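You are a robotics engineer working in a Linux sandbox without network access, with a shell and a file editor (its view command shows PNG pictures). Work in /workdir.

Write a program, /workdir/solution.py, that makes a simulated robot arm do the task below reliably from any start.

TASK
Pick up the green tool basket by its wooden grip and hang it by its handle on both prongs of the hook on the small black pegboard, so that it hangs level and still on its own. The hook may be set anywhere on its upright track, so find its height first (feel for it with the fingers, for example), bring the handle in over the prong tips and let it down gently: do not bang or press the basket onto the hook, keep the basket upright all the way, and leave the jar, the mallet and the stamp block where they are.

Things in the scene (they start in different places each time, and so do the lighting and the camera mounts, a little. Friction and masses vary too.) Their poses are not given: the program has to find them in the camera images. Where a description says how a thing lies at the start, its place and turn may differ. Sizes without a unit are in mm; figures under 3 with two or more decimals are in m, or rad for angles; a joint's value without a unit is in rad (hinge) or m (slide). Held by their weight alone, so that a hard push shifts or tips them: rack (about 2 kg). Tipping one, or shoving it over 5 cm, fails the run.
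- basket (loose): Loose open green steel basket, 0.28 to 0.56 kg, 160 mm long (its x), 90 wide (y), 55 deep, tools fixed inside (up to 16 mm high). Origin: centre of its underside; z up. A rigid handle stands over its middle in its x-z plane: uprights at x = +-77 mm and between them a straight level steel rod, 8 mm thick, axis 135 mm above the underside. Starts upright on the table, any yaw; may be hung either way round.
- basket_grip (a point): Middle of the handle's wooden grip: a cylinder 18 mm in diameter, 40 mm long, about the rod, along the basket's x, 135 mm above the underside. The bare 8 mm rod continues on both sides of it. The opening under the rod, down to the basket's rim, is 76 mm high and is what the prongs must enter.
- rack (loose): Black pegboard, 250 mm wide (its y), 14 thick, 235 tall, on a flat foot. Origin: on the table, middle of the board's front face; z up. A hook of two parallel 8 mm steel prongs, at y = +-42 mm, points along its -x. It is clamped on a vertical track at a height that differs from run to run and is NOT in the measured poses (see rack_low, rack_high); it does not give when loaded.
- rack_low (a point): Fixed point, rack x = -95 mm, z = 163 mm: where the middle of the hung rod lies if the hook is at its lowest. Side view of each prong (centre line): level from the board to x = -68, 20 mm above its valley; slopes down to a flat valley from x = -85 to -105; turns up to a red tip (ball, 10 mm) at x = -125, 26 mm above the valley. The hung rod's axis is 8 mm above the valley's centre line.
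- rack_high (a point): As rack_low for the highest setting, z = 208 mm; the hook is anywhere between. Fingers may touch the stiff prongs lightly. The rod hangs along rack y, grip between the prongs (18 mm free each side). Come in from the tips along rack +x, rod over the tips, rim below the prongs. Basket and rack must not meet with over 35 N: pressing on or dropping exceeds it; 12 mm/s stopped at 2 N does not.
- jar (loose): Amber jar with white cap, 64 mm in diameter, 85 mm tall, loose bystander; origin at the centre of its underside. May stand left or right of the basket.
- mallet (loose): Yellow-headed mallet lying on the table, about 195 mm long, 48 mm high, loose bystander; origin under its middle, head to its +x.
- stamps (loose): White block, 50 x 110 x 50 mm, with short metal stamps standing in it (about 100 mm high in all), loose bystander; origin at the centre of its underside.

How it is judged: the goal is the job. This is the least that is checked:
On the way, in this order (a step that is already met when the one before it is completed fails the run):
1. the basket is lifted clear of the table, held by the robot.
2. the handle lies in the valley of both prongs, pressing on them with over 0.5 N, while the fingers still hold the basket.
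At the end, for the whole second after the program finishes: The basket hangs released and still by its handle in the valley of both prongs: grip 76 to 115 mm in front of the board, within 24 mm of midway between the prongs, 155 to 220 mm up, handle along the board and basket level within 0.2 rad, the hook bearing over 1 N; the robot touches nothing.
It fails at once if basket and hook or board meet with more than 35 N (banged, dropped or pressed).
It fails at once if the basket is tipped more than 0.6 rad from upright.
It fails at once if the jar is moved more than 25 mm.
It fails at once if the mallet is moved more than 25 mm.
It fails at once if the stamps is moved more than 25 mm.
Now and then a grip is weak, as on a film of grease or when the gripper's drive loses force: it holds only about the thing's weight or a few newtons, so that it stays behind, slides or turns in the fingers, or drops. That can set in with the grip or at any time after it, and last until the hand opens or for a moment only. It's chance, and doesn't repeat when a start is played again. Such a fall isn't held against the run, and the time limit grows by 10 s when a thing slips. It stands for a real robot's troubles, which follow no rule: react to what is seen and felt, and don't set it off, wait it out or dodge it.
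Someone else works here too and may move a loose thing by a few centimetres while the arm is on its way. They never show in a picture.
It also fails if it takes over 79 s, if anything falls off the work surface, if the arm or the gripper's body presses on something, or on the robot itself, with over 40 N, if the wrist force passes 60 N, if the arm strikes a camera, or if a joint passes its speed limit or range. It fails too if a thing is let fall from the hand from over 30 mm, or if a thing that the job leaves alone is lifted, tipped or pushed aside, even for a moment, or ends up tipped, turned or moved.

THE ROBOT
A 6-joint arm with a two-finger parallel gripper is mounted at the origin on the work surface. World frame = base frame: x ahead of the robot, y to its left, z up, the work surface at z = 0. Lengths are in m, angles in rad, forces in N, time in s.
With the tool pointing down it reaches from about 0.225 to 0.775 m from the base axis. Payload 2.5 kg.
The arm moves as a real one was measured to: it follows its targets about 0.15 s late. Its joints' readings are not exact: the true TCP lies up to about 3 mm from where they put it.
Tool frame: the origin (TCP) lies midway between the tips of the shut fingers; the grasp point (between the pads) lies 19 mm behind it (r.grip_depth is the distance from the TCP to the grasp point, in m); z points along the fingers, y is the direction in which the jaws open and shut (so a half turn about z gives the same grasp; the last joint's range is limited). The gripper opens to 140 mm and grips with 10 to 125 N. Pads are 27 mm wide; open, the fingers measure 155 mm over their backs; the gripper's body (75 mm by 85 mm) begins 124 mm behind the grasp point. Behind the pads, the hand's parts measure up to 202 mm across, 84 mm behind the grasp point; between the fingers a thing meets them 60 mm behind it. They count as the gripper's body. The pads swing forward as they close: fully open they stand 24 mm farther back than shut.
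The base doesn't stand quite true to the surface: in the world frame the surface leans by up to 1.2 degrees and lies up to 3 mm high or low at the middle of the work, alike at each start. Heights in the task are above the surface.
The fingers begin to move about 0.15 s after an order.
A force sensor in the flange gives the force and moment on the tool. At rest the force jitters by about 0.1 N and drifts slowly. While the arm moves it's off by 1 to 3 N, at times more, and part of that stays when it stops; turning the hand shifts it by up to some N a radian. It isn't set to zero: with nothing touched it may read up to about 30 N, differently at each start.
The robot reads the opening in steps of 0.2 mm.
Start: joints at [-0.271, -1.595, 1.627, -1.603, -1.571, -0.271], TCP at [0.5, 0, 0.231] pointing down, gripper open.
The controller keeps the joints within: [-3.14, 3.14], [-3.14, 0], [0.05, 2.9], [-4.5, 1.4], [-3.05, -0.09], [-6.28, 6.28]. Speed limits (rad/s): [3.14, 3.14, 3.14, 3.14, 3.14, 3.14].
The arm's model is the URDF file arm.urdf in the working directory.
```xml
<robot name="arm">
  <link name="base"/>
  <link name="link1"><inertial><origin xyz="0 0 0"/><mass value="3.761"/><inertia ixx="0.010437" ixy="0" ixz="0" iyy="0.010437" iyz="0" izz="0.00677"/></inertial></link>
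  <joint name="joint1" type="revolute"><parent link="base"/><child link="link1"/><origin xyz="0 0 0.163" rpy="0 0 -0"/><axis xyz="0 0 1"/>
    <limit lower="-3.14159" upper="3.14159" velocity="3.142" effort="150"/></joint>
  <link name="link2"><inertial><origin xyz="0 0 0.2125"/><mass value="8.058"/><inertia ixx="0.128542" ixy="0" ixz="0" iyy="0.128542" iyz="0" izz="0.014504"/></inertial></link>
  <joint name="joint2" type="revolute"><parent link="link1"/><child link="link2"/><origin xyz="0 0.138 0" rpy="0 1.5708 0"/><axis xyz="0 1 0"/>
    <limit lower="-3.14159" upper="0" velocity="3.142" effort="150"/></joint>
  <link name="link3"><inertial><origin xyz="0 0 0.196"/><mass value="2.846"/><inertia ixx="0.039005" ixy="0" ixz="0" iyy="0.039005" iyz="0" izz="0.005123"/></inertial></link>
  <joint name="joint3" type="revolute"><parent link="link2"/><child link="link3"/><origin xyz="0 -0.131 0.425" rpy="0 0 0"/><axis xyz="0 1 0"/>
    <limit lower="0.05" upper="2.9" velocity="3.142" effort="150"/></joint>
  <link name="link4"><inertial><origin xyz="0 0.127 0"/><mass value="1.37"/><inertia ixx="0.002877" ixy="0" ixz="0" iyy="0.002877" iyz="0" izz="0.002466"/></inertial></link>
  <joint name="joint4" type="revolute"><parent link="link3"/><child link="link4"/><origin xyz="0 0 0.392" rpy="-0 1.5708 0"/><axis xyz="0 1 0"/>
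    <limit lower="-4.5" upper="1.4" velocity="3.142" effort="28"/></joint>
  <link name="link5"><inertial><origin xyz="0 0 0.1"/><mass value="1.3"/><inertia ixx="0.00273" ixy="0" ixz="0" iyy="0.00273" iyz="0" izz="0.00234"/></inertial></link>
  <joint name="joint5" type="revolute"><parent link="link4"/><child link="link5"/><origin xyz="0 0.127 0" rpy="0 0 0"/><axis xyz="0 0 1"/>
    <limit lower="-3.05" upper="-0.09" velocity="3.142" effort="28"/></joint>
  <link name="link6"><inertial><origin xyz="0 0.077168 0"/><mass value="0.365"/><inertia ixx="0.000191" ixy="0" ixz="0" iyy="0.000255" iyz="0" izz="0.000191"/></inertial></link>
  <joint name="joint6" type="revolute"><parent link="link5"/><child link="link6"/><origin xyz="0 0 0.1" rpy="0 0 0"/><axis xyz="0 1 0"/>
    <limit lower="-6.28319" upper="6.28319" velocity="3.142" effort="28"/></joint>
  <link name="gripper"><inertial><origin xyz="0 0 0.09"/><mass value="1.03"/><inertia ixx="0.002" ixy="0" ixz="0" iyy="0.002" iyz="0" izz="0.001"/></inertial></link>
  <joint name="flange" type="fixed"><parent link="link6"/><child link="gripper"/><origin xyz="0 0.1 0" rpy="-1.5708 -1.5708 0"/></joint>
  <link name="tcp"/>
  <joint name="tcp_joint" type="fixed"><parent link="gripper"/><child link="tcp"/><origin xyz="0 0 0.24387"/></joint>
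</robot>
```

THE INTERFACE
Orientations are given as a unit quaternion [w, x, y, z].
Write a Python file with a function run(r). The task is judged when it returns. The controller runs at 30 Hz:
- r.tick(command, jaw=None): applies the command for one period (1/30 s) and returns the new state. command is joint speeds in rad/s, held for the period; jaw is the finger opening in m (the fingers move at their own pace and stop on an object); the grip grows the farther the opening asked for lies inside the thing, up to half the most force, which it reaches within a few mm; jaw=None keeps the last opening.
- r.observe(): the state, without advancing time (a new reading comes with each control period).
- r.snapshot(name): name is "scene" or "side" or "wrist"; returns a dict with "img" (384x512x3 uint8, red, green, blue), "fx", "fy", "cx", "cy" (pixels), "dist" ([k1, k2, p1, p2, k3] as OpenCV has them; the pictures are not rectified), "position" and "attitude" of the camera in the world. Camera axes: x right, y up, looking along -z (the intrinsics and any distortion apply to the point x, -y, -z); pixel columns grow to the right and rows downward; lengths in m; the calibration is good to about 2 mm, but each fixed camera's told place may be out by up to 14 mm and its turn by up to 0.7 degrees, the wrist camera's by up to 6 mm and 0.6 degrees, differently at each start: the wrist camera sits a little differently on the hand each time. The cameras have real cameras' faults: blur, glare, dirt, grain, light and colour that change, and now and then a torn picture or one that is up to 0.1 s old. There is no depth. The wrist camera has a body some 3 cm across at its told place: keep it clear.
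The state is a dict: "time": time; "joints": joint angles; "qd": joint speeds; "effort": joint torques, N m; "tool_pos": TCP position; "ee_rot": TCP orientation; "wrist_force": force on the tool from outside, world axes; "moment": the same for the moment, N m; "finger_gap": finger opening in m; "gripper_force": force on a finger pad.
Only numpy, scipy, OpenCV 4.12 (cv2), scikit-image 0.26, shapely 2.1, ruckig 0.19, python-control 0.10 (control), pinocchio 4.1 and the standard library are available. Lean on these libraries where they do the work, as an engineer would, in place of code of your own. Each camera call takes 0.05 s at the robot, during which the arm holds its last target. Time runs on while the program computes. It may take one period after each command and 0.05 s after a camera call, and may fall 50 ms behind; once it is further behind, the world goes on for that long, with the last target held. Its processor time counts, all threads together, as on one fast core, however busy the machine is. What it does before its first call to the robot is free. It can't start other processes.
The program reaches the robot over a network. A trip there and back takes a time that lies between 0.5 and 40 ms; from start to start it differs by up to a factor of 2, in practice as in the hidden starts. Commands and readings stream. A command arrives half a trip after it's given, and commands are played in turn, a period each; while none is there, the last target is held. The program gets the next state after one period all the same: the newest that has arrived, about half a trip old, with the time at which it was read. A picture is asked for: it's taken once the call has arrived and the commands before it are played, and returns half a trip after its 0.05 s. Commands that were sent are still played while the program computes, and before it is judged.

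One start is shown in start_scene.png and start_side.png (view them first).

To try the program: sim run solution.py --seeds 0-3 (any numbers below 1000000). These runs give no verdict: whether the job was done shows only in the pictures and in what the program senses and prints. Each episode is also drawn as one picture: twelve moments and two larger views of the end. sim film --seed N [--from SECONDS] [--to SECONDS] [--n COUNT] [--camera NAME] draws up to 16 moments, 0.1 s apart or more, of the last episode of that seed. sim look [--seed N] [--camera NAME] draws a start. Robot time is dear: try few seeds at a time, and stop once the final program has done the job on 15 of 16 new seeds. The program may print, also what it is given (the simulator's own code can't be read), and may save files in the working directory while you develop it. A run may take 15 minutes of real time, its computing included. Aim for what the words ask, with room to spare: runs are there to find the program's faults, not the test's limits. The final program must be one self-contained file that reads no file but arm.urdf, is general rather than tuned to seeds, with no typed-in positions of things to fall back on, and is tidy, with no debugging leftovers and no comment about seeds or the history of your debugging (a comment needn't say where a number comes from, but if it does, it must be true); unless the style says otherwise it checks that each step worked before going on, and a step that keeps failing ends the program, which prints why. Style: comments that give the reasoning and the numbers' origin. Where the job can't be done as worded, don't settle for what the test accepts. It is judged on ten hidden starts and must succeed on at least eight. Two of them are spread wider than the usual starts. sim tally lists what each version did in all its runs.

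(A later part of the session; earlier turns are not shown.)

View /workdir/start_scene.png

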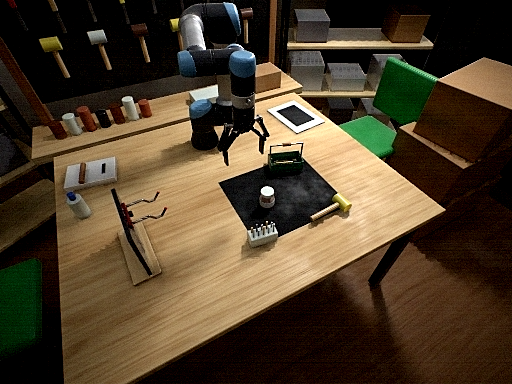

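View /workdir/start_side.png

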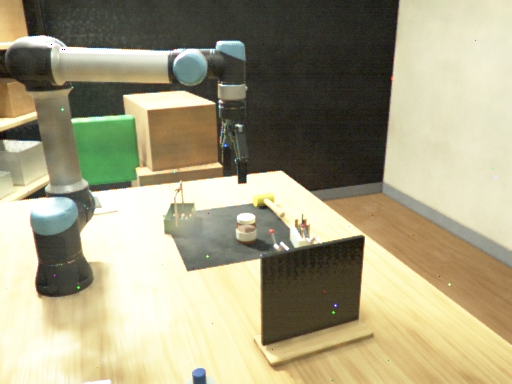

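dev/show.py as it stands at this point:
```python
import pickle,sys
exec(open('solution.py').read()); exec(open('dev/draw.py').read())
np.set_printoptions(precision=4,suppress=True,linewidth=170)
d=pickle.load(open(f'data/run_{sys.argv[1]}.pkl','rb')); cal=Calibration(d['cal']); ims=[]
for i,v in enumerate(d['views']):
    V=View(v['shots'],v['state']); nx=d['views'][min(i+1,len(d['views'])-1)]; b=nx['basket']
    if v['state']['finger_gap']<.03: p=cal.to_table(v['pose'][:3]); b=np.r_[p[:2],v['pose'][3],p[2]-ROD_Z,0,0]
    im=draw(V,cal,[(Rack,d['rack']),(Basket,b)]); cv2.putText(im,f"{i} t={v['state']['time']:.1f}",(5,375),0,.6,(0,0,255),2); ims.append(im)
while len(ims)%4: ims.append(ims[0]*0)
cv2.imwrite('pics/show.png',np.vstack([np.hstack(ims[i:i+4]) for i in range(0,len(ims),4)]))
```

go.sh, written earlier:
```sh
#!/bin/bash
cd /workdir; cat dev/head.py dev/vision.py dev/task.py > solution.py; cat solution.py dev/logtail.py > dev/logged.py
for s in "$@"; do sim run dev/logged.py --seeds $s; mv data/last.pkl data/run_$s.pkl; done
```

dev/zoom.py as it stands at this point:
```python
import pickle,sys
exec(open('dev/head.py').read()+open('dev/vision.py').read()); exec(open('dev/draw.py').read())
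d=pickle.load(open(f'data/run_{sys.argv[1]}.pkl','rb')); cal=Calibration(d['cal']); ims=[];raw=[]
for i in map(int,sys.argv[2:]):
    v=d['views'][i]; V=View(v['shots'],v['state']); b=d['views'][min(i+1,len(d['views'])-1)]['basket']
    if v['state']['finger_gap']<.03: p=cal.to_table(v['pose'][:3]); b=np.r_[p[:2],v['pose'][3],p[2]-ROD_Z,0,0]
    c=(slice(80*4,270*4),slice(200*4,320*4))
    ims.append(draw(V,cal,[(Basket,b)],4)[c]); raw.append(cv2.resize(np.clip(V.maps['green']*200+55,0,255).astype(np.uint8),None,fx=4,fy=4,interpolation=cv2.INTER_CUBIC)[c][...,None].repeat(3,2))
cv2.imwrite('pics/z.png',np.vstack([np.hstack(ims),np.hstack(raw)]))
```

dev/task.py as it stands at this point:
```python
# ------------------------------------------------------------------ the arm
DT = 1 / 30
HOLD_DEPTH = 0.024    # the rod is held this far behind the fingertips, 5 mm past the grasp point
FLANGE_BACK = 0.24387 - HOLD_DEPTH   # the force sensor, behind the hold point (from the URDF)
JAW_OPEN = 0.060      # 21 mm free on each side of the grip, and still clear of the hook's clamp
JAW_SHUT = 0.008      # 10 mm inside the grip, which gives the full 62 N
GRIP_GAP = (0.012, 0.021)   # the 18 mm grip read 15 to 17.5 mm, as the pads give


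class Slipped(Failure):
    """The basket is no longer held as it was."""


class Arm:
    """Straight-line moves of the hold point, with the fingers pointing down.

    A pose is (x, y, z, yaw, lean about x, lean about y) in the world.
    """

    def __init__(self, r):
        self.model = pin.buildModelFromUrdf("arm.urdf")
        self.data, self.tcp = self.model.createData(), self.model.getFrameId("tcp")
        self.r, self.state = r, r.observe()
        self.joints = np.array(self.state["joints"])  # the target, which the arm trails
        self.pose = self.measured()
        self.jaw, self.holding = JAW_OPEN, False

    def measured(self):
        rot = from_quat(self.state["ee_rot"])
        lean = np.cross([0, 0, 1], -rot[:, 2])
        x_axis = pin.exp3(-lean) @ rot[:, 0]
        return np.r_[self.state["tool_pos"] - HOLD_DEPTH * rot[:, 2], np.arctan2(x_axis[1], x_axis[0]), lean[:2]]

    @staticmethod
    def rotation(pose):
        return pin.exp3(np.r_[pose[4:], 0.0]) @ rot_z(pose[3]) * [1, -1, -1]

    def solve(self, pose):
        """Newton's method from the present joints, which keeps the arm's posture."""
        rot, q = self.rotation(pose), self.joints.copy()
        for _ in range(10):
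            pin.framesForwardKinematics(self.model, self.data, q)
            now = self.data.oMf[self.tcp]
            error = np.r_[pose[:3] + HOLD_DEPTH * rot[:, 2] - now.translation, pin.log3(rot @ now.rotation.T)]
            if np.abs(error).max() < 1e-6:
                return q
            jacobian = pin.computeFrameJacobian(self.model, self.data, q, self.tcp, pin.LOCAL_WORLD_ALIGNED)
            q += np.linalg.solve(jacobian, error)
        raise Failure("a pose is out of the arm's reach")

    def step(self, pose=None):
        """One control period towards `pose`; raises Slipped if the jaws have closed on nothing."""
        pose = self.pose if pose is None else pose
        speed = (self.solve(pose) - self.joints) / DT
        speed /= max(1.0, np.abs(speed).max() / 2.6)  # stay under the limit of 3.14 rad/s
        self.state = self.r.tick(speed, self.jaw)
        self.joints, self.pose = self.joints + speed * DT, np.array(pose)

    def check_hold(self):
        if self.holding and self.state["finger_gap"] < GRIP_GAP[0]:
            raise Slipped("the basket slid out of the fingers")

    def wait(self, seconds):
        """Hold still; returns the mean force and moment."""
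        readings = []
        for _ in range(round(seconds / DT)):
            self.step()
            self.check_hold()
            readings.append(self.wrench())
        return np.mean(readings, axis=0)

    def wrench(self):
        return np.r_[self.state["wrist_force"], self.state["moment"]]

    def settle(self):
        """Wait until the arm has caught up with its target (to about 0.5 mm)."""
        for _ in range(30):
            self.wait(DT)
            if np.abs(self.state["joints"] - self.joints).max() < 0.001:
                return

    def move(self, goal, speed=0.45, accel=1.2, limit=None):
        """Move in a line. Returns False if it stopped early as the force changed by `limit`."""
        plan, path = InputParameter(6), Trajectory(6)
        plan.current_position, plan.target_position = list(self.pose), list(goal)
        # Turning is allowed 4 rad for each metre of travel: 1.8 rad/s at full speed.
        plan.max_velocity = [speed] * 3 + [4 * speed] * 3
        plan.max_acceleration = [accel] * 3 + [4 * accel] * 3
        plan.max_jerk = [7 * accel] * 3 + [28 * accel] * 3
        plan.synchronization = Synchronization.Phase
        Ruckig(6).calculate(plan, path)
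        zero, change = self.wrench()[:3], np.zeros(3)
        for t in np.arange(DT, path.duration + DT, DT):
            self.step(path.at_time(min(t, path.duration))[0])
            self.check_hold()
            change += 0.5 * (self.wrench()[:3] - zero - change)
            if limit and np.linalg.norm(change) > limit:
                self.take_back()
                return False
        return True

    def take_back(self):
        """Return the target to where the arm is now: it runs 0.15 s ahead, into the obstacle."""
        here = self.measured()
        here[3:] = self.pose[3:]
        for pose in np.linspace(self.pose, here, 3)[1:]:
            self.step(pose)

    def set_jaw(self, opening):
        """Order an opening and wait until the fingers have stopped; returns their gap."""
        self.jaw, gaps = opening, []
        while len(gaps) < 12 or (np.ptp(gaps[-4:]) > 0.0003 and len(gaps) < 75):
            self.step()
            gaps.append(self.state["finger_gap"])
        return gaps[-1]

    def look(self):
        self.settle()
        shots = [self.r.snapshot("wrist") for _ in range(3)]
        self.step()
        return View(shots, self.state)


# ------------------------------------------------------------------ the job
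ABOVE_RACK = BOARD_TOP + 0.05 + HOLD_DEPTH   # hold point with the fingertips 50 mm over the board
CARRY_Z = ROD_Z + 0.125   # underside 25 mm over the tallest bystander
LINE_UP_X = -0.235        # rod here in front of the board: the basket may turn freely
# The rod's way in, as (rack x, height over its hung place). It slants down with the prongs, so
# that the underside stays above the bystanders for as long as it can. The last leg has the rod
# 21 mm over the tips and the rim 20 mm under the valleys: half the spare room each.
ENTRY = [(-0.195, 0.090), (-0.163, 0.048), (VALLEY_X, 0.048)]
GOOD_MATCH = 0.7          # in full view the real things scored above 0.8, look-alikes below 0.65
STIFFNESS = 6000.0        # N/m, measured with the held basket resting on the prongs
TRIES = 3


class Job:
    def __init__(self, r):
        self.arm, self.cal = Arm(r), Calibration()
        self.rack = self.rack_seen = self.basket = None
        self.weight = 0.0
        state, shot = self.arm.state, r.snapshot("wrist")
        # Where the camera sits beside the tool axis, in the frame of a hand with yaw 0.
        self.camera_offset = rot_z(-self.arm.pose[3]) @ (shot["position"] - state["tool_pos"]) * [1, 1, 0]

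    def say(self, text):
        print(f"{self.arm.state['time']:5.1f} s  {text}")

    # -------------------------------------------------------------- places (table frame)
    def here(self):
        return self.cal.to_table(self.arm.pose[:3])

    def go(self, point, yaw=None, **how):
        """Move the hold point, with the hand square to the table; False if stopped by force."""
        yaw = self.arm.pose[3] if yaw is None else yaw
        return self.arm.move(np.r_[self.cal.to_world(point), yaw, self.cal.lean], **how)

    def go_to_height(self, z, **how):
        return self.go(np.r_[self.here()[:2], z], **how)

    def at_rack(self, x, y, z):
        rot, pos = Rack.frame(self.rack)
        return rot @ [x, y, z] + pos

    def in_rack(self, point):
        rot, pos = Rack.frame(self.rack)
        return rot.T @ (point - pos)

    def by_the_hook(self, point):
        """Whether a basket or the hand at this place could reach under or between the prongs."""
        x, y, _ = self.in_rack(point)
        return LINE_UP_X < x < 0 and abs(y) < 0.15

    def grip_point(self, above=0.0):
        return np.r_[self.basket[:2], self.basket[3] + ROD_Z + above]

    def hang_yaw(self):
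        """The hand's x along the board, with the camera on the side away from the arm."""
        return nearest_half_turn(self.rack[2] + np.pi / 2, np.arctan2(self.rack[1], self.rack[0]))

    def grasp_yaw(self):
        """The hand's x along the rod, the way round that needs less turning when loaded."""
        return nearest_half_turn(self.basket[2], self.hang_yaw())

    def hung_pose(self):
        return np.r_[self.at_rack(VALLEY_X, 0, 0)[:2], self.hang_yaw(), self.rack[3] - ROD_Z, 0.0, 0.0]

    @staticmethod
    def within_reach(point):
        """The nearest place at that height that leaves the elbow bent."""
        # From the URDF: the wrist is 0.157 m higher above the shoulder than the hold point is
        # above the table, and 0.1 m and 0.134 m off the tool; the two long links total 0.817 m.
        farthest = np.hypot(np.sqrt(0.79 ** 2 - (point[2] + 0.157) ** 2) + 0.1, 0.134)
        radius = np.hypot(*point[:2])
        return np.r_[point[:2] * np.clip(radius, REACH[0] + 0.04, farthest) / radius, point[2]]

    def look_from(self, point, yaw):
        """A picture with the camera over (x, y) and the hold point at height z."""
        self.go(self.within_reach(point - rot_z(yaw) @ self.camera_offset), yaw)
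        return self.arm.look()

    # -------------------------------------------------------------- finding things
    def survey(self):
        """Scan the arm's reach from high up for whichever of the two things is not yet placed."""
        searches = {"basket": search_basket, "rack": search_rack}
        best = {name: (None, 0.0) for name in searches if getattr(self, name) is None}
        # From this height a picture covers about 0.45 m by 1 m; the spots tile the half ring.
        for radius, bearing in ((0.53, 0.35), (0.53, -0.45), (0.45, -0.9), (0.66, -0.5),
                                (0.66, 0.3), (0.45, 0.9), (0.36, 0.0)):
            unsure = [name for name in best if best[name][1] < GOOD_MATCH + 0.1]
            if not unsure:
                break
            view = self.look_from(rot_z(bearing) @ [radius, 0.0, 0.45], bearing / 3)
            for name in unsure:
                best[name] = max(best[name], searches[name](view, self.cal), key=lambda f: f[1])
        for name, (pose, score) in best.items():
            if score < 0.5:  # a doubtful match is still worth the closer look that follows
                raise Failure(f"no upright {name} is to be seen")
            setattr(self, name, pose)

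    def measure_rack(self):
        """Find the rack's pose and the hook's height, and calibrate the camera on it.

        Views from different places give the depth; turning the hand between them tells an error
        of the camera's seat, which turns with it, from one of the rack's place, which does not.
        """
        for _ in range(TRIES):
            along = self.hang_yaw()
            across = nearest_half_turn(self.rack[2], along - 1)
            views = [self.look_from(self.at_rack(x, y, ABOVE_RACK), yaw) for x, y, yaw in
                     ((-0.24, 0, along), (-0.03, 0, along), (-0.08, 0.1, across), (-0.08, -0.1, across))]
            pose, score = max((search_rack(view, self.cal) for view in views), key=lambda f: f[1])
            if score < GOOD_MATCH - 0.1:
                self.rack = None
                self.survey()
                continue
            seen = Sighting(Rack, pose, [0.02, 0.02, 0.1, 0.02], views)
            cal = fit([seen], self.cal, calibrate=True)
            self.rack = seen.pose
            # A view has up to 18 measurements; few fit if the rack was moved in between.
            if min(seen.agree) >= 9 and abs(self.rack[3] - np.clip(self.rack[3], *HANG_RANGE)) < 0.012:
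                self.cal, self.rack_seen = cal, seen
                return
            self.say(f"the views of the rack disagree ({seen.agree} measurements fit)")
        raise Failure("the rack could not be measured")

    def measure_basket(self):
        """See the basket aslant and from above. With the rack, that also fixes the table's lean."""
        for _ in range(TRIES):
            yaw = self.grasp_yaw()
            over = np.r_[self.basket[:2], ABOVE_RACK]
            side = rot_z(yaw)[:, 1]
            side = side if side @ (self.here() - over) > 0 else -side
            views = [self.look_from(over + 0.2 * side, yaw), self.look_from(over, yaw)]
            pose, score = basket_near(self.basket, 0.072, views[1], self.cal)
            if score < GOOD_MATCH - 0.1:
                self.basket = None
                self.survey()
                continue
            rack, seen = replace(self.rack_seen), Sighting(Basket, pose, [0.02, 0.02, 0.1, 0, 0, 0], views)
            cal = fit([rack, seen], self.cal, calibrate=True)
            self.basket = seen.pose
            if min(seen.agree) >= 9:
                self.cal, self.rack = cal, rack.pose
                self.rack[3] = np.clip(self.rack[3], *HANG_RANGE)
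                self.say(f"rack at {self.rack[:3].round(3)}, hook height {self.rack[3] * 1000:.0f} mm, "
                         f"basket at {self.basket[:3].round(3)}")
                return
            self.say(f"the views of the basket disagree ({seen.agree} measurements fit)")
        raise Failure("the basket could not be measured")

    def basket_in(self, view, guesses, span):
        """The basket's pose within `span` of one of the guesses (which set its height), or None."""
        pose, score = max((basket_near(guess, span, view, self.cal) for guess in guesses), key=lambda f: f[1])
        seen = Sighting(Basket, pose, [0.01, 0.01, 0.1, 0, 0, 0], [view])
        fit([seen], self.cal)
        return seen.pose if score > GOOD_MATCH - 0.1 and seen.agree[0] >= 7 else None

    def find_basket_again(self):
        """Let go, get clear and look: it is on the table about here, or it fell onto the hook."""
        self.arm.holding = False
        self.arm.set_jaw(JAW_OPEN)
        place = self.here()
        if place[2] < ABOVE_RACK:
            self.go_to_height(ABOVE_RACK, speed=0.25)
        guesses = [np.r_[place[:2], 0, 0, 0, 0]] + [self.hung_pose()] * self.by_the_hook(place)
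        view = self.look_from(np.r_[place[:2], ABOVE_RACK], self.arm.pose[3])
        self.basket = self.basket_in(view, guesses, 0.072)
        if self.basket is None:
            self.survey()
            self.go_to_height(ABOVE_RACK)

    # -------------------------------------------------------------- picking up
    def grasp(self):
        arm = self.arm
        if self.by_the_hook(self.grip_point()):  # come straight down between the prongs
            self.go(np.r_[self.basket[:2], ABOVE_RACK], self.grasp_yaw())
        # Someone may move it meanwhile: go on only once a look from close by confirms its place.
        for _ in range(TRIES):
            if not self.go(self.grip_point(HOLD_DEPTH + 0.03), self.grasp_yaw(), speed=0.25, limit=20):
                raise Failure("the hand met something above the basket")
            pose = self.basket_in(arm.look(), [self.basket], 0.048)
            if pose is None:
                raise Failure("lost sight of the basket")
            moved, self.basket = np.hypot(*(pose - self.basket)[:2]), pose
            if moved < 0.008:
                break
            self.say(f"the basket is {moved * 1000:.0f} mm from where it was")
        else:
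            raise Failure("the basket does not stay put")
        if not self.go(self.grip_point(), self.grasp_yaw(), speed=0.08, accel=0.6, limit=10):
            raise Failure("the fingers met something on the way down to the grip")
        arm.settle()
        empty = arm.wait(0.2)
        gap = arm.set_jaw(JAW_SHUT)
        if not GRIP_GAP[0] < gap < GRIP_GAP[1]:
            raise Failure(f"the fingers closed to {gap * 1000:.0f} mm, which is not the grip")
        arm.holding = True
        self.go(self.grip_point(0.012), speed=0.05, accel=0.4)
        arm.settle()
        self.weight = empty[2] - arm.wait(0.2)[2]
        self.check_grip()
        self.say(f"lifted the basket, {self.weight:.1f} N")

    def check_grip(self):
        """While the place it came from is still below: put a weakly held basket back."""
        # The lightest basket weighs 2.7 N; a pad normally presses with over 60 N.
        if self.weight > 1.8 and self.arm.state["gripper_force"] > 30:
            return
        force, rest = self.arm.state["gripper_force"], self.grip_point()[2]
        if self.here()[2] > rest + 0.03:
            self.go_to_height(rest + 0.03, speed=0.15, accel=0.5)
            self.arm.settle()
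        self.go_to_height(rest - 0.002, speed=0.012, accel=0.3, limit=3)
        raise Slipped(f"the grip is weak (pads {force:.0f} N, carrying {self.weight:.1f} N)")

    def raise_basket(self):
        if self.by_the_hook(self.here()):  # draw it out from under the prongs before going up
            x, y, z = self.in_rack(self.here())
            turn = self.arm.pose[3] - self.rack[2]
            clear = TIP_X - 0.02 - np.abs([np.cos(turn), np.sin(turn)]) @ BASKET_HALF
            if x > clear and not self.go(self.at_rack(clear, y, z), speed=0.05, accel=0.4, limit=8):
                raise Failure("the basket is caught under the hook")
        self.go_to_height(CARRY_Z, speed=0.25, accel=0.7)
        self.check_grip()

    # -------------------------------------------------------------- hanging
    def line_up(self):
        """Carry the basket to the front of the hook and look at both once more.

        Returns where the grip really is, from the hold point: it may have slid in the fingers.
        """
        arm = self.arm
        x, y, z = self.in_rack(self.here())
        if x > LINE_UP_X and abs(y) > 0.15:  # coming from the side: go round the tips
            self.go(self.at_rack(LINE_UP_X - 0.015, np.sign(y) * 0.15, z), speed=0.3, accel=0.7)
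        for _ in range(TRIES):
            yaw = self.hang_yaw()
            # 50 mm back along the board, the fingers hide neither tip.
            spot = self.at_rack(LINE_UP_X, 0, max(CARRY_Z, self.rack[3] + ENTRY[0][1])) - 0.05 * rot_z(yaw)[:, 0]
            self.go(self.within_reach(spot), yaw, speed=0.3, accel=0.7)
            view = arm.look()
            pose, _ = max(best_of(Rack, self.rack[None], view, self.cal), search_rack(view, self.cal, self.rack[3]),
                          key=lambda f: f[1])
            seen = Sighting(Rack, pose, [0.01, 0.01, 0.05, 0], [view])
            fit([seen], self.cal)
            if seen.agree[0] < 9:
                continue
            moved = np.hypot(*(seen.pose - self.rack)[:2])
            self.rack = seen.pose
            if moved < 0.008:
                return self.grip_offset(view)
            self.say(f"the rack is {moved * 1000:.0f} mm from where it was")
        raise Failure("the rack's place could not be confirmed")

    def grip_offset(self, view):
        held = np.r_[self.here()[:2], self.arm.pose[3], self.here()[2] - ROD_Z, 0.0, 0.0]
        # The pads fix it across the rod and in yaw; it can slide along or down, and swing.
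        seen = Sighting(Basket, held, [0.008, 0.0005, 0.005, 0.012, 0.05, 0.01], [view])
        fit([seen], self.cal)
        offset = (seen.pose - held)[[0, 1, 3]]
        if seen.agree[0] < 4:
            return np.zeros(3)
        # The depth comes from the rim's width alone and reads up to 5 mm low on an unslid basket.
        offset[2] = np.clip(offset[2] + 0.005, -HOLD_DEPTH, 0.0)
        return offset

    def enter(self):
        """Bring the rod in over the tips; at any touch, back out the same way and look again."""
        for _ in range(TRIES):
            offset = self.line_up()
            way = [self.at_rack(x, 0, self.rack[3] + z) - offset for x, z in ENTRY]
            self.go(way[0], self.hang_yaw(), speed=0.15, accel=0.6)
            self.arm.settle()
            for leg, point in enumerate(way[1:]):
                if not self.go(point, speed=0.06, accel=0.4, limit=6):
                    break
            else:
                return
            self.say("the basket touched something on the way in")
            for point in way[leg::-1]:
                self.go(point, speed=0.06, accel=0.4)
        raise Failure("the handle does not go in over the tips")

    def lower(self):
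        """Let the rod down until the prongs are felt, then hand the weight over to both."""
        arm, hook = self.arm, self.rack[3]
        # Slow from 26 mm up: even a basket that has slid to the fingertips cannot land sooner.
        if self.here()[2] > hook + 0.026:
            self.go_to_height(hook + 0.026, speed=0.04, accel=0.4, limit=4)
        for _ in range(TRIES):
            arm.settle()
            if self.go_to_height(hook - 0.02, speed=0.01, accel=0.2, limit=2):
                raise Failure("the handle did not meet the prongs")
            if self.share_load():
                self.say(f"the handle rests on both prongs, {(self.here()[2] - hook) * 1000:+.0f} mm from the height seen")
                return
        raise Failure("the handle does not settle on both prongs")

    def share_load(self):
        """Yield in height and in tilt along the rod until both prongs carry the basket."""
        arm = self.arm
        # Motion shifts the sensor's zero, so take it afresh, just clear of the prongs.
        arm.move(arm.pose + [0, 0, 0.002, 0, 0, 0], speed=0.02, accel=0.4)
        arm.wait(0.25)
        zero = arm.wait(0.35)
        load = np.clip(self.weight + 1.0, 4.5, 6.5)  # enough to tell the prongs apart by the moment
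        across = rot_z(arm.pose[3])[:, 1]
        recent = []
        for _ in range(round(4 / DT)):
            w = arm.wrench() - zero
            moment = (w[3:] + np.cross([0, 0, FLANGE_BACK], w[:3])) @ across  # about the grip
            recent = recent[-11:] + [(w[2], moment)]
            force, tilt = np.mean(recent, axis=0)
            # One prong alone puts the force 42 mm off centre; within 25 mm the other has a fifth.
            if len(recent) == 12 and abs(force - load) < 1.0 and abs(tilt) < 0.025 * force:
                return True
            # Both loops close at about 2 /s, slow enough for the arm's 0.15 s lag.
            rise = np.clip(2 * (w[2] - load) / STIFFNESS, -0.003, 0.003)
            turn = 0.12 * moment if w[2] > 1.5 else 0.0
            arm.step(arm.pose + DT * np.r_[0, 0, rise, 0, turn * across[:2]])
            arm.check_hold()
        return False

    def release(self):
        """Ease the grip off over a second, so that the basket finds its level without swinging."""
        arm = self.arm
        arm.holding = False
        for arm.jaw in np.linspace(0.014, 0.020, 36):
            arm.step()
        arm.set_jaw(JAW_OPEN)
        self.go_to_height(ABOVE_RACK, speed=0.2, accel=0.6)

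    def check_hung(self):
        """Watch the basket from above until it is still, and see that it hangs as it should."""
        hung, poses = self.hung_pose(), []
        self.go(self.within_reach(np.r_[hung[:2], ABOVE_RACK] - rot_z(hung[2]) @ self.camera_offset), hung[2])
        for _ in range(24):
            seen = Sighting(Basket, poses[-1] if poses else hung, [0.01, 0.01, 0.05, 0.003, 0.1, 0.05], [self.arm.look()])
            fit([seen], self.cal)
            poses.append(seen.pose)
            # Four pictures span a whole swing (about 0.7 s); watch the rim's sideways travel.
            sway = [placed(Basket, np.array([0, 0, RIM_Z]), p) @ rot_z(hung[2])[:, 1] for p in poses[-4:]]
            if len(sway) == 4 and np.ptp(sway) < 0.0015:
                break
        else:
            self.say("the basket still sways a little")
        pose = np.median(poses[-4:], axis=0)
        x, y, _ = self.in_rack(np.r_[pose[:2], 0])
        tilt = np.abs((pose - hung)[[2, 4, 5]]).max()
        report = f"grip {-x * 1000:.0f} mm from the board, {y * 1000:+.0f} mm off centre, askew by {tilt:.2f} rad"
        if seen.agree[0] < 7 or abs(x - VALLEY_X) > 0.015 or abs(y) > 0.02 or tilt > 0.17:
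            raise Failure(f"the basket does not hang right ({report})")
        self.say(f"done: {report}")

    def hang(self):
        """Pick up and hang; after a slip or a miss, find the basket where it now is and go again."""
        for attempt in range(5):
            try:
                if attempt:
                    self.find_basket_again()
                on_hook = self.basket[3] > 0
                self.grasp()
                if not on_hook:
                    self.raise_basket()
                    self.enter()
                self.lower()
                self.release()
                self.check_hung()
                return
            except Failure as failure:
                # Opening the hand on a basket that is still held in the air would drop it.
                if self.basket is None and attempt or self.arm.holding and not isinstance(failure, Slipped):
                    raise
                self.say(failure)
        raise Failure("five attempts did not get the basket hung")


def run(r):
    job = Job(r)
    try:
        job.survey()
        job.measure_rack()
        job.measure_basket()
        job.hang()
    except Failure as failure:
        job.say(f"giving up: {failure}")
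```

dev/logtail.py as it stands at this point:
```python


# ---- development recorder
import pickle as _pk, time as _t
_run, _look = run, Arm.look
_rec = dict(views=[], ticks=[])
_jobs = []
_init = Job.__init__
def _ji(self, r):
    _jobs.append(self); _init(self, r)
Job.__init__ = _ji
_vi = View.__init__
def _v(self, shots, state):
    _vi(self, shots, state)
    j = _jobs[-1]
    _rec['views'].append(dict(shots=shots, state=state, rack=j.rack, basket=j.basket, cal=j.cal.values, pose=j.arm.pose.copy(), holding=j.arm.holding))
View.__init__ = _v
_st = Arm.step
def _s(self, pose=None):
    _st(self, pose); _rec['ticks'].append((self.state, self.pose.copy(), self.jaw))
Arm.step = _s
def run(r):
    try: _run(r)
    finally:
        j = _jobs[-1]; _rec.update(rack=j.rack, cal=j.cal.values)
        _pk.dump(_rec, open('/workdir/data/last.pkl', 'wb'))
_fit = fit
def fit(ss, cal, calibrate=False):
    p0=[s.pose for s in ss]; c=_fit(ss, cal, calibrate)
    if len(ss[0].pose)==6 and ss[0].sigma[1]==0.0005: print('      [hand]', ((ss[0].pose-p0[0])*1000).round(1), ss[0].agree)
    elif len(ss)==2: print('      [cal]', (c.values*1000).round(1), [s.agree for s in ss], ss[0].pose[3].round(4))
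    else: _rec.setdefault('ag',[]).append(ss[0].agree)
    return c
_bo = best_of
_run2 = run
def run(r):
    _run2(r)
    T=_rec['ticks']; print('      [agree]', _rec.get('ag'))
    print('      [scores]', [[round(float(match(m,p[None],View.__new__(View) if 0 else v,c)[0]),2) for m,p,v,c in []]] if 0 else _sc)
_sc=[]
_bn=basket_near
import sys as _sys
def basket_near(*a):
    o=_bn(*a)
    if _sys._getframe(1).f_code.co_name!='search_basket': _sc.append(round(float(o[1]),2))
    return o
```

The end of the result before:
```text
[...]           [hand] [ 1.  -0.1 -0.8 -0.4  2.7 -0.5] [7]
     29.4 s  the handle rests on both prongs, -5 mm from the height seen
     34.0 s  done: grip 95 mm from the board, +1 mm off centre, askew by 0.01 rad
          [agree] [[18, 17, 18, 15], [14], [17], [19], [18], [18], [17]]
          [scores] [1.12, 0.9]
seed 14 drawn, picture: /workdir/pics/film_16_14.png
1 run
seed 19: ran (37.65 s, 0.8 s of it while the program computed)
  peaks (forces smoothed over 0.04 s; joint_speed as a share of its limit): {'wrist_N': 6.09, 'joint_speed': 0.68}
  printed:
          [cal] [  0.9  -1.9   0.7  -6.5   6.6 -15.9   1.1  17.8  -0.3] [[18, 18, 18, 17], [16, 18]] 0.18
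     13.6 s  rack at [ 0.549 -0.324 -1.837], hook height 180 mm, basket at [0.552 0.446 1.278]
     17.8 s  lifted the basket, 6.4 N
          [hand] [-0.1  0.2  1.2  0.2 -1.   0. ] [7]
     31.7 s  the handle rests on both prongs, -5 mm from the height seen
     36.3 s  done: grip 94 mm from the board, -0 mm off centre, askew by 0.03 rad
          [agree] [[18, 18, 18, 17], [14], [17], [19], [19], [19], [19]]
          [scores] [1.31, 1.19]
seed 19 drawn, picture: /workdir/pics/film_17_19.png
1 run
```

```bash
cd /workdir; python3 dev/show.py 0
```

View /workdir/pics/show.png

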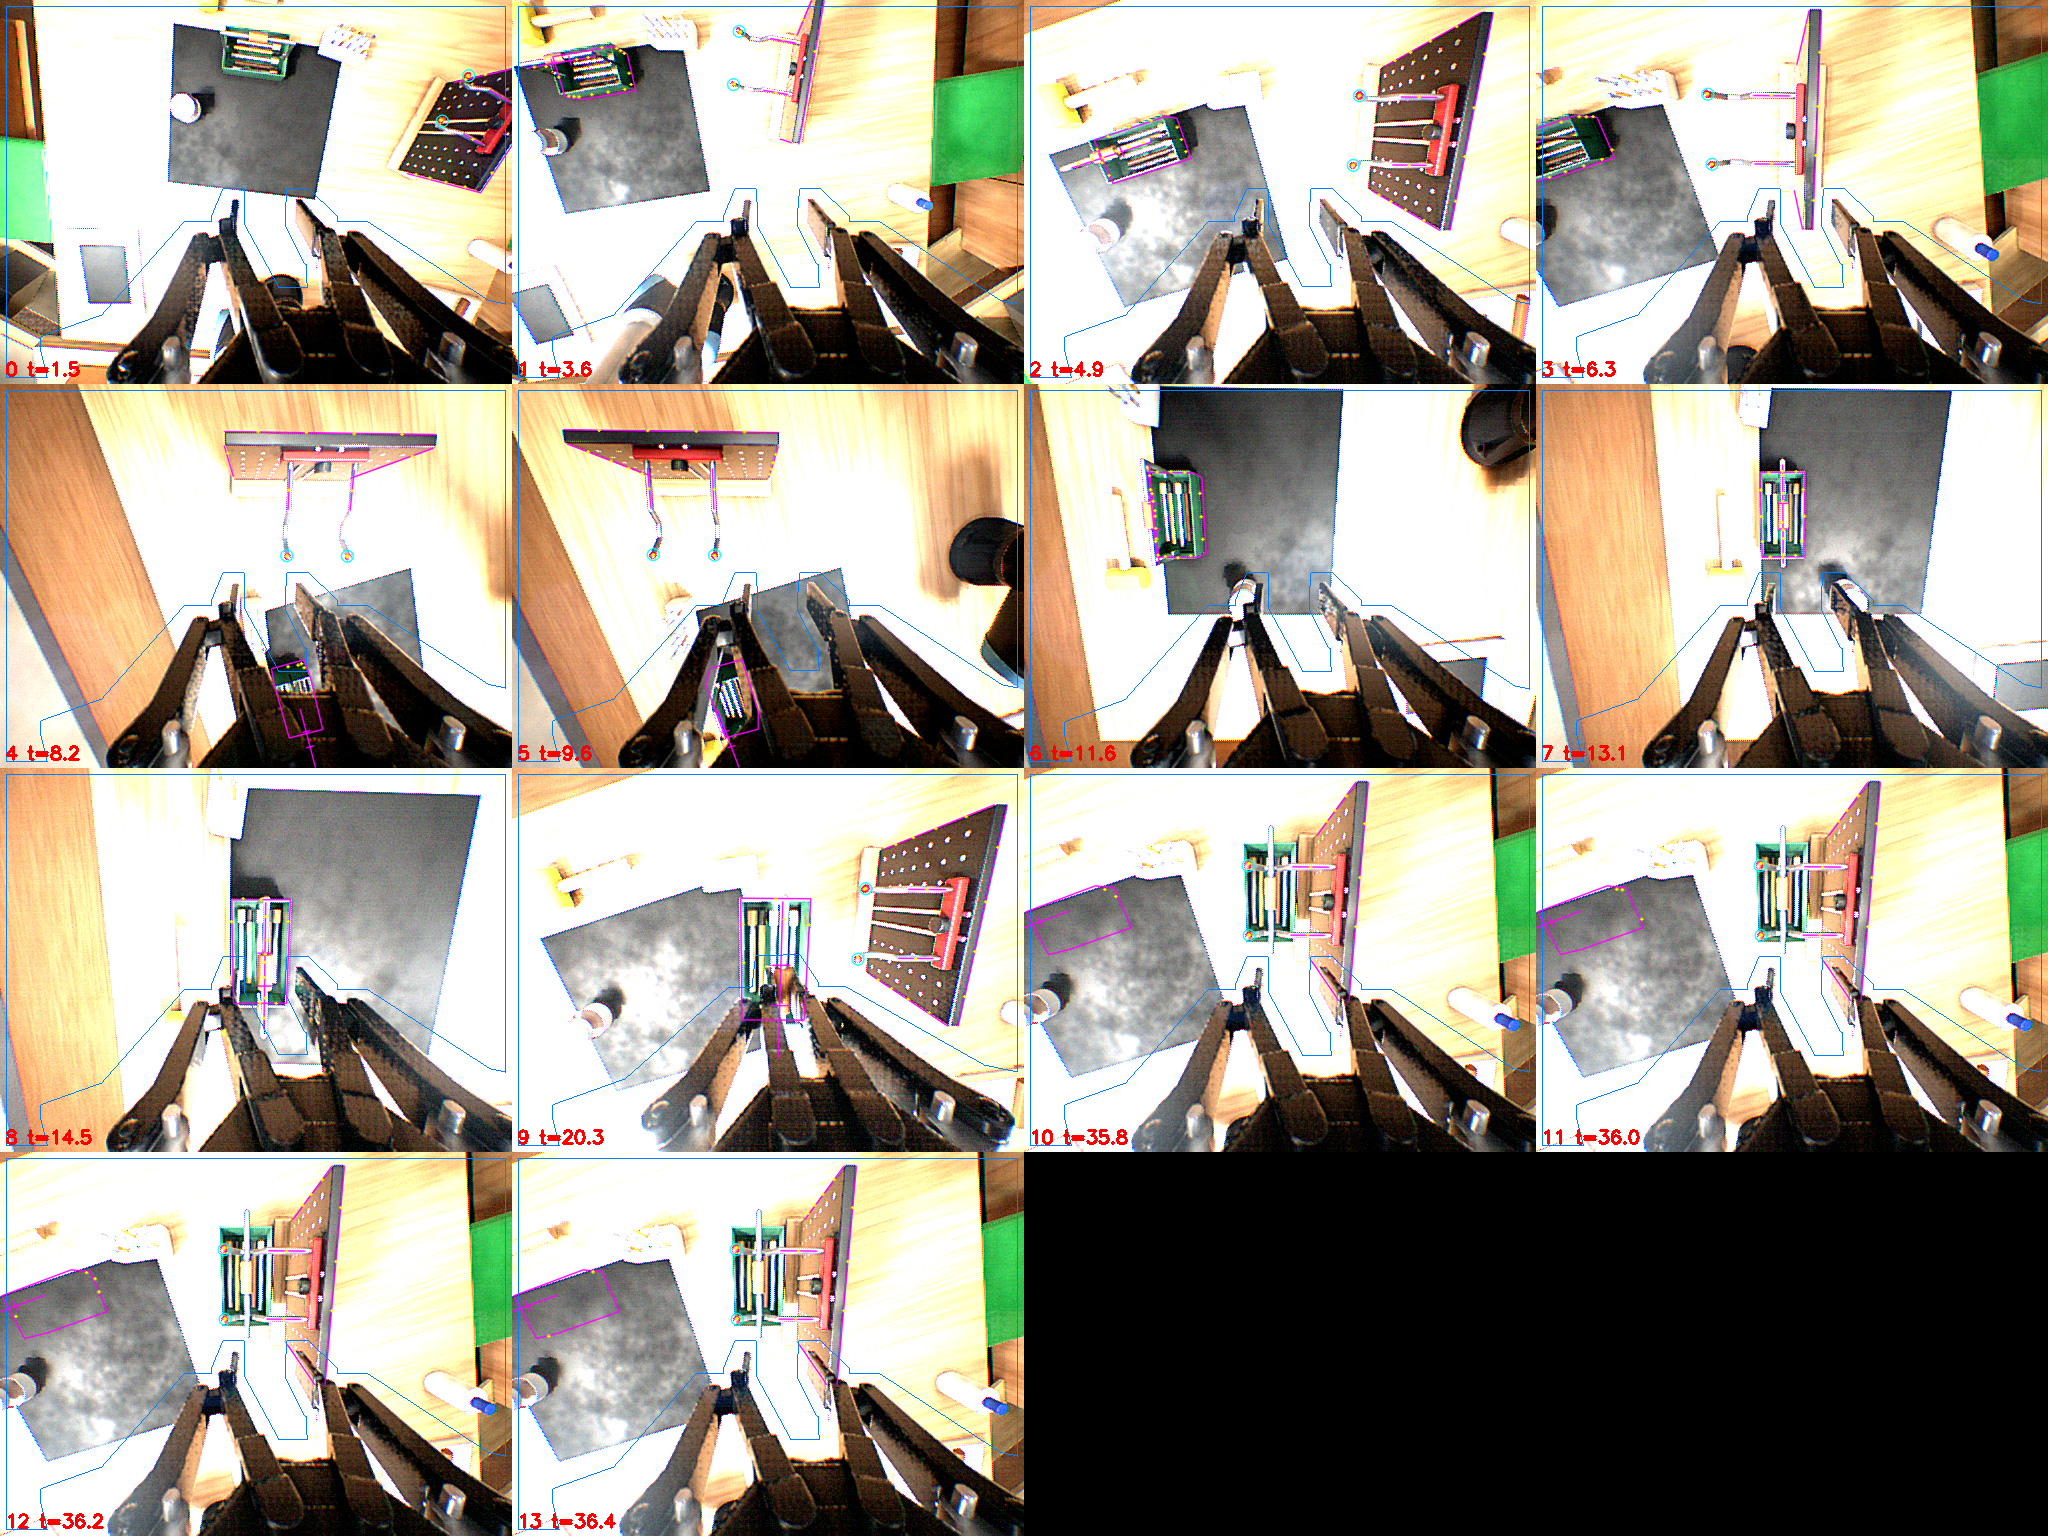

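```bash
cd /workdir; cat > dev/zoom.py <<'E'
import pickle,sys
exec(open('dev/head.py').read()+open('dev/vision.py').read()); exec(open('dev/draw.py').read())
d=pickle.load(open(f'data/run_{sys.argv[1]}.pkl','rb')); cal=Calibration(d['cal']); ims=[];raw=[]
for i in map(int,sys.argv[2:]):
    v=d['views'][i]; V=View(v['shots'],v['state']); b=d['views'][min(i+2,len(d['views'])-1)]['basket']
    if v['state']['finger_gap']<.03: p=cal.to_table(v['pose'][:3]); b=np.r_[p[:2],v['pose'][3],p[2]-ROD_Z,0,0]
    u,w=V.project(placed(Basket,np.array([0,0,.07]),b),cal).astype(int)
    c=(slice((w-80)*4,(w+80)*4),slice((u-60)*4,(u+60)*4))
    ims.append(draw(V,cal,[(Basket,b)],4)[c]); raw.append(cv2.resize(np.clip(V.maps['green']*200+55,0,255).astype(np.uint8),None,fx=4,fy=4,interpolation=cv2.INTER_CUBIC)[c][...,None].repeat(3,2))
cv2.imwrite('pics/z.png',np.vstack([np.hstack(ims),np.hstack(raw)]))
E
python3 dev/zoom.py 0 6 7 8 9
```

View /workdir/pics/z.png

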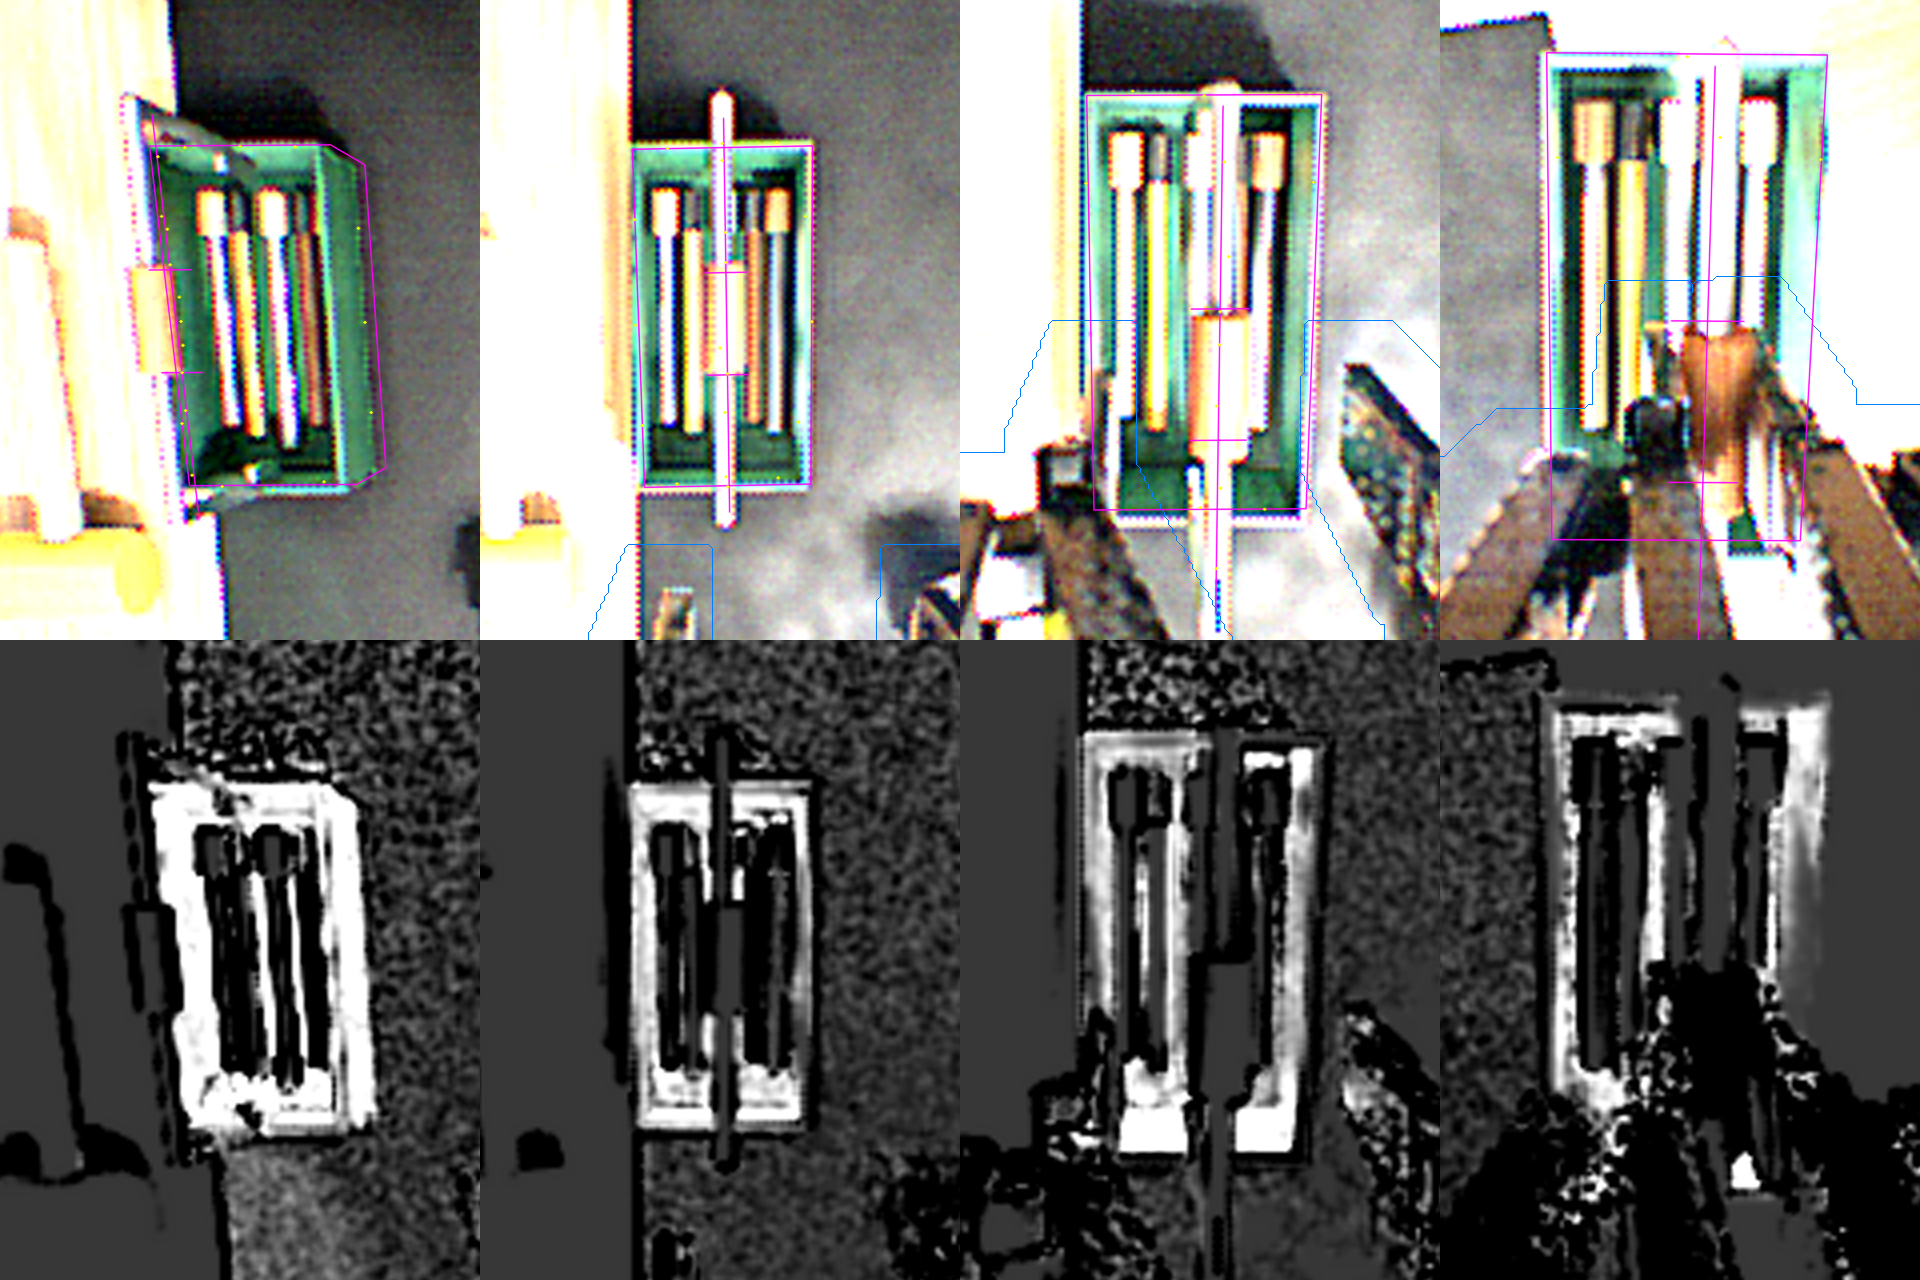

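```bash
cd /workdir; python3 - <<'E'
s=open('dev/task.py').read()
def rep(a,b):
    global s
    assert s.count(a)==1,a
    s=s.replace(a,b)
rep('''"""See the basket aslant and from above. With the rack, that also fixes the table's lean."""''','''"""See the basket from both sides. With the rack, that also fixes the table's lean."""''')
rep('''            views = [self.look_from(over + 0.2 * side, yaw), self.look_from(over, yaw)]
            pose, score = basket_near(self.basket, 0.072, views[1], self.cal)
''','''            # From 130 mm aside the rod still shows inside the rim; farther out it would hide it.
            views = [self.look_from(over + aside * side, yaw) for aside in (0.13, -0.13)]
            pose, score = max((basket_near(self.basket, 0.06, view, self.cal) for view in views), key=lambda f: f[1])
''')
a=s.index("    def grasp(self):"); b=s.index("        empty = arm.wait(0.2)")
s=s[:a]+'''    def still_there(self):
        """Look again and take the basket's pose from this picture; False if it has moved."""
        pose = self.basket_in(self.arm.look(), [self.basket], 0.048)
        if pose is None:
            raise Failure("lost sight of the basket")
        moved, self.basket = np.hypot(*(pose - self.basket)[:2]), pose
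        if moved > 0.008:
            self.say(f"the basket is {moved * 1000:.0f} mm from where it was")
        return moved <= 0.008

    def straddle(self):
        """Put the open fingers round the grip, checking on the way that nobody has moved it."""
        if self.by_the_hook(self.grip_point()):  # come straight down between the prongs
            self.go(np.r_[self.basket[:2], ABOVE_RACK], self.grasp_yaw())
        hover = HOLD_DEPTH + 0.03  # fingertips 21 mm over the grip
        for _ in range(TRIES):
            if not self.go(self.grip_point(hover), self.grasp_yaw(), speed=0.25, limit=20):
                raise Failure("the hand met something above the basket")
            if not self.still_there():
                continue
            if not self.go(self.grip_point(), self.grasp_yaw(), speed=0.08, accel=0.6, limit=10):
                raise Failure("the fingers met something on the way down to the grip")
            if self.still_there():
                return
            self.go_to_height(self.grip_point(hover)[2], speed=0.15)
        raise Failure("the basket does not stay put")

    def grasp(self):
        """Close on the grip and weigh the basket just off its support."""
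        arm = self.arm
'''+s[b:]
rep("        self.go(self.grip_point(0.012), speed=0.05, accel=0.4)","        self.go_to_height(self.grip_point(0.012)[2], speed=0.05, accel=0.4)")
rep("                self.grasp()\n","                self.straddle()\n                self.grasp()\n")
rep('''        """Carry the basket to the front of the hook and look at both once more.

        Returns where the grip really is, from the hold point: it may have slid in the fingers.
        """''','''        """Carry the basket to the front of the hook, and check that nobody has moved the rack."""''')
rep("return self.grip_offset(view)","return")
a=s.index("    def grip_offset"); b=s.index("    def enter(self)")
s=s[:a]+s[b:]
rep('''        for _ in range(TRIES):
            offset = self.line_up()
            way = [self.at_rack(x, 0, self.rack[3] + z) - offset for x, z in ENTRY]
''','''        # A touch most likely means that the basket has slid down in the fingers: try higher next.
        for extra in (0.0, 0.010, -0.008):
            self.line_up()
            way = [self.at_rack(x, 0, self.rack[3] + z + extra) for x, z in ENTRY]
''')
open('dev/task.py','w').write(s)
E
python3 - <<'E'
s=open('/workdir/dev/logtail.py').read()
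s=s[:s.index("_fit = fit")]+'''_fit = fit
_ag=[]; _sc=[]
def fit(ss, cal, calibrate=False):
    p0=ss[0].pose; c=_fit(ss, cal, calibrate)
    if len(ss)==2: print('      [cal]', (c.values*1000).round(1), [s.agree for s in ss], ss[0].pose[3].round(4))
    else: _ag.append(ss[0].agree)
    return c
_bi=Job.basket_in; _mv=[]
def _b(self,view,g,span):
    p=_bi(self,view,g,span)
    if p is not None: _mv.append((rot_z(-p[2])[:2,:2]@(p-g[0])[:2]*1000).round(1).tolist())
    return p
Job.basket_in=_b
_run2 = run
def run(r):
    _run2(r)
    gf=[s['gripper_force'] for s,p,j in _rec['ticks'] if j==JAW_SHUT and .012<s['finger_gap']<.0178]
    print('      [agree]', _ag, '[scores]', _sc, '[shift]',_mv, '[weak ticks]', sum(g<40 for g in gf))
_bn=basket_near
import sys as _sys
def basket_near(*a):
    o=_bn(*a)
    if _sys._getframe(1).f_code.co_name!='search_basket': _sc.append(round(float(o[1]),2))
    return o
'''
open('/workdir/dev/logtail.py','w').write(s)
E
dev/go.sh 0 17 23 20
```

```text
seed 0: stopped at 17.12 s: the program stopped with an error, or used up its computing time (17.12 s, 0.65 s of it while the program computed)
  peaks (forces smoothed over 0.04 s; joint_speed as a share of its limit): {'wrist_N': 2.41, 'joint_speed': 0.67}
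  printed:
    Traceback (most recent call last):
      File "/workdir/dev/logged.py", line 1030, in run
        _run2(r)
        ~~~~~^^^
      File "/workdir/dev/logged.py", line 1011, in run
        try: _run(r)
             ~~~~^^^
      File "/workdir/dev/logged.py", line 986, in run
        job.hang()
        ~~~~~~~~^^
      File "/workdir/dev/logged.py", line 961, in hang
        self.find_basket_again()
        ~~~~~~~~~~~~~~~~~~~~~~^^
      File "/workdir/dev/logged.py", line 770, in find_basket_again
        guesses = [np.r_[place[:2], 0, 0, 0, 0]] + [self.hung_pose()] * self.by_the_hook(place)
                                                   ~~~~~~~~~~~~~~~~~~~^~~~~~~~~~~~~~~~~~~~~~~~~
    TypeError: can't multiply sequence by non-int of type 'numpy.bool'
          [cal] [-2.3 -1.8 -1.   4.3  5.3 -5.2 -0.6 10.  -3.8] [[18, 11, 13, 18], [19, 11]] 0.2029
     12.8 s  rack at [ 0.572 -0.325 -1.864], hook height 203 mm, basket at [ 0.686  0.18  -1.536]
     15.7 s  lost sight of the basket
seed 0 drawn, picture: /workdir/pics/film_18_0.png
1 run
seed 17: ran (37.24 s, 0.76 s of it while the program computed)
  peaks (forces smoothed over 0.04 s; joint_speed as a share of its limit): {'wrist_N': 5.51, 'joint_speed': 0.68}
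  printed:
          [cal] [  1.1   1.5   3.5  -5.2  -1.8 -17.8   3.1  20.3  -2.5] [[18, 18, 16, 18], [16, 19]] 0.175
     13.2 s  rack at [ 0.572 -0.436 -1.65 ], hook height 175 mm, basket at [0.439 0.219 0.494]
     17.6 s  lifted the basket, 5.8 N
     31.3 s  the handle rests on both prongs, -3 mm from the height seen
     35.9 s  done: grip 96 mm from the board, +3 mm off centre, askew by 0.03 rad
          [agree] [[18, 18, 16, 18], [14], [9], [15], [18], [19], [19], [19]] [scores] [1.15, 1.11, 1.03, 0.93] [shift] [[0.1, 0.8], [-0.1, -2.0]] [weak ticks] 1
seed 17 drawn, picture: /workdir/pics/film_19_17.png
1 run
seed 23: ran (40.98 s, 1.17 s of it while the program computed)
  peaks (forces smoothed over 0.04 s; joint_speed as a share of its limit): {'wrist_N': 5.45, 'joint_speed': 0.67}; upsets: ['basket was moved 27 mm at 14.6 s']
  printed:
          [cal] [ -1.5  -0.4   0.4   5.4   1.  -15.1   0.5   0.9  -7.1] [[17, 13, 17, 17], [8, 16]] 0.196
     11.4 s  the views of the basket disagree ([8, 16] measurements fit)
          [cal] [ -1.6  -0.9   0.5   3.6   1.2 -15.9   0.7   2.9  -8.8] [[17, 13, 17, 17], [20, 9]] 0.1958
     13.8 s  rack at [ 0.606 -0.268 -1.799], hook height 196 mm, basket at [ 0.59   0.237 -1.137]
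     15.5 s  the basket is 26 mm from where it was
     16.3 s  the basket is 8 mm from where it was
     20.2 s  lifted the basket, 5.0 N
     34.2 s  the handle rests on both prongs, -7 mm from the height seen
     39.7 s  done: grip 96 mm from the board, +11 mm off centre, askew by 0.06 rad
          [agree] [[17, 13, 17, 16], [8], [10], [10], [8], [16], [14], [13], [12], [14], [16], [15], [16], [15]] [scores] [0.92, 0.87, 0.88, 0.87, 0.79, 0.84, 0.81, 0.8] [shift] [[-13.3, 22.4], [2.6, 7.9], [-0.5, 0.7], [-2.1, -0.7]] [weak ticks] 1
seed 23 drawn, picture: /workdir/pics/film_20_23.png
1 run
seed 20: ran (37.08 s, 0.85 s of it while the program computed)
  peaks (forces smoothed over 0.04 s; joint_speed as a share of its limit): {'wrist_N': 5.47, 'joint_speed': 0.72}; upsets: ['basket was moved 26 mm at 12.9 s']
  printed:
          [cal] [ 0.1 -1.7  2.  -1.6  0.9 -8.8  2.3 24.7 -7.9] [[18, 17, 17, 18], [19, 17]] 0.1849
     12.2 s  rack at [ 0.416 -0.387 -1.557], hook height 185 mm, basket at [ 0.462  0.418 -1.221]
     13.7 s  the basket is 27 mm from where it was
     17.5 s  lifted the basket, 5.3 N
     31.2 s  the handle rests on both prongs, -1 mm from the height seen
     35.7 s  done: grip 94 mm from the board, +0 mm off centre, askew by 0.01 rad
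          [agree] [[18, 17, 17, 18], [14], [14], [12], [16], [18], [18], [18], [18]] [scores] [1.2, 1.13, 1.11, 1.17, 1.02] [shift] [[-22.9, -14.9], [1.0, -0.8], [0.7, -0.4]] [weak ticks] 1
seed 20 drawn, picture: /workdir/pics/film_21_20.png
1 run
```

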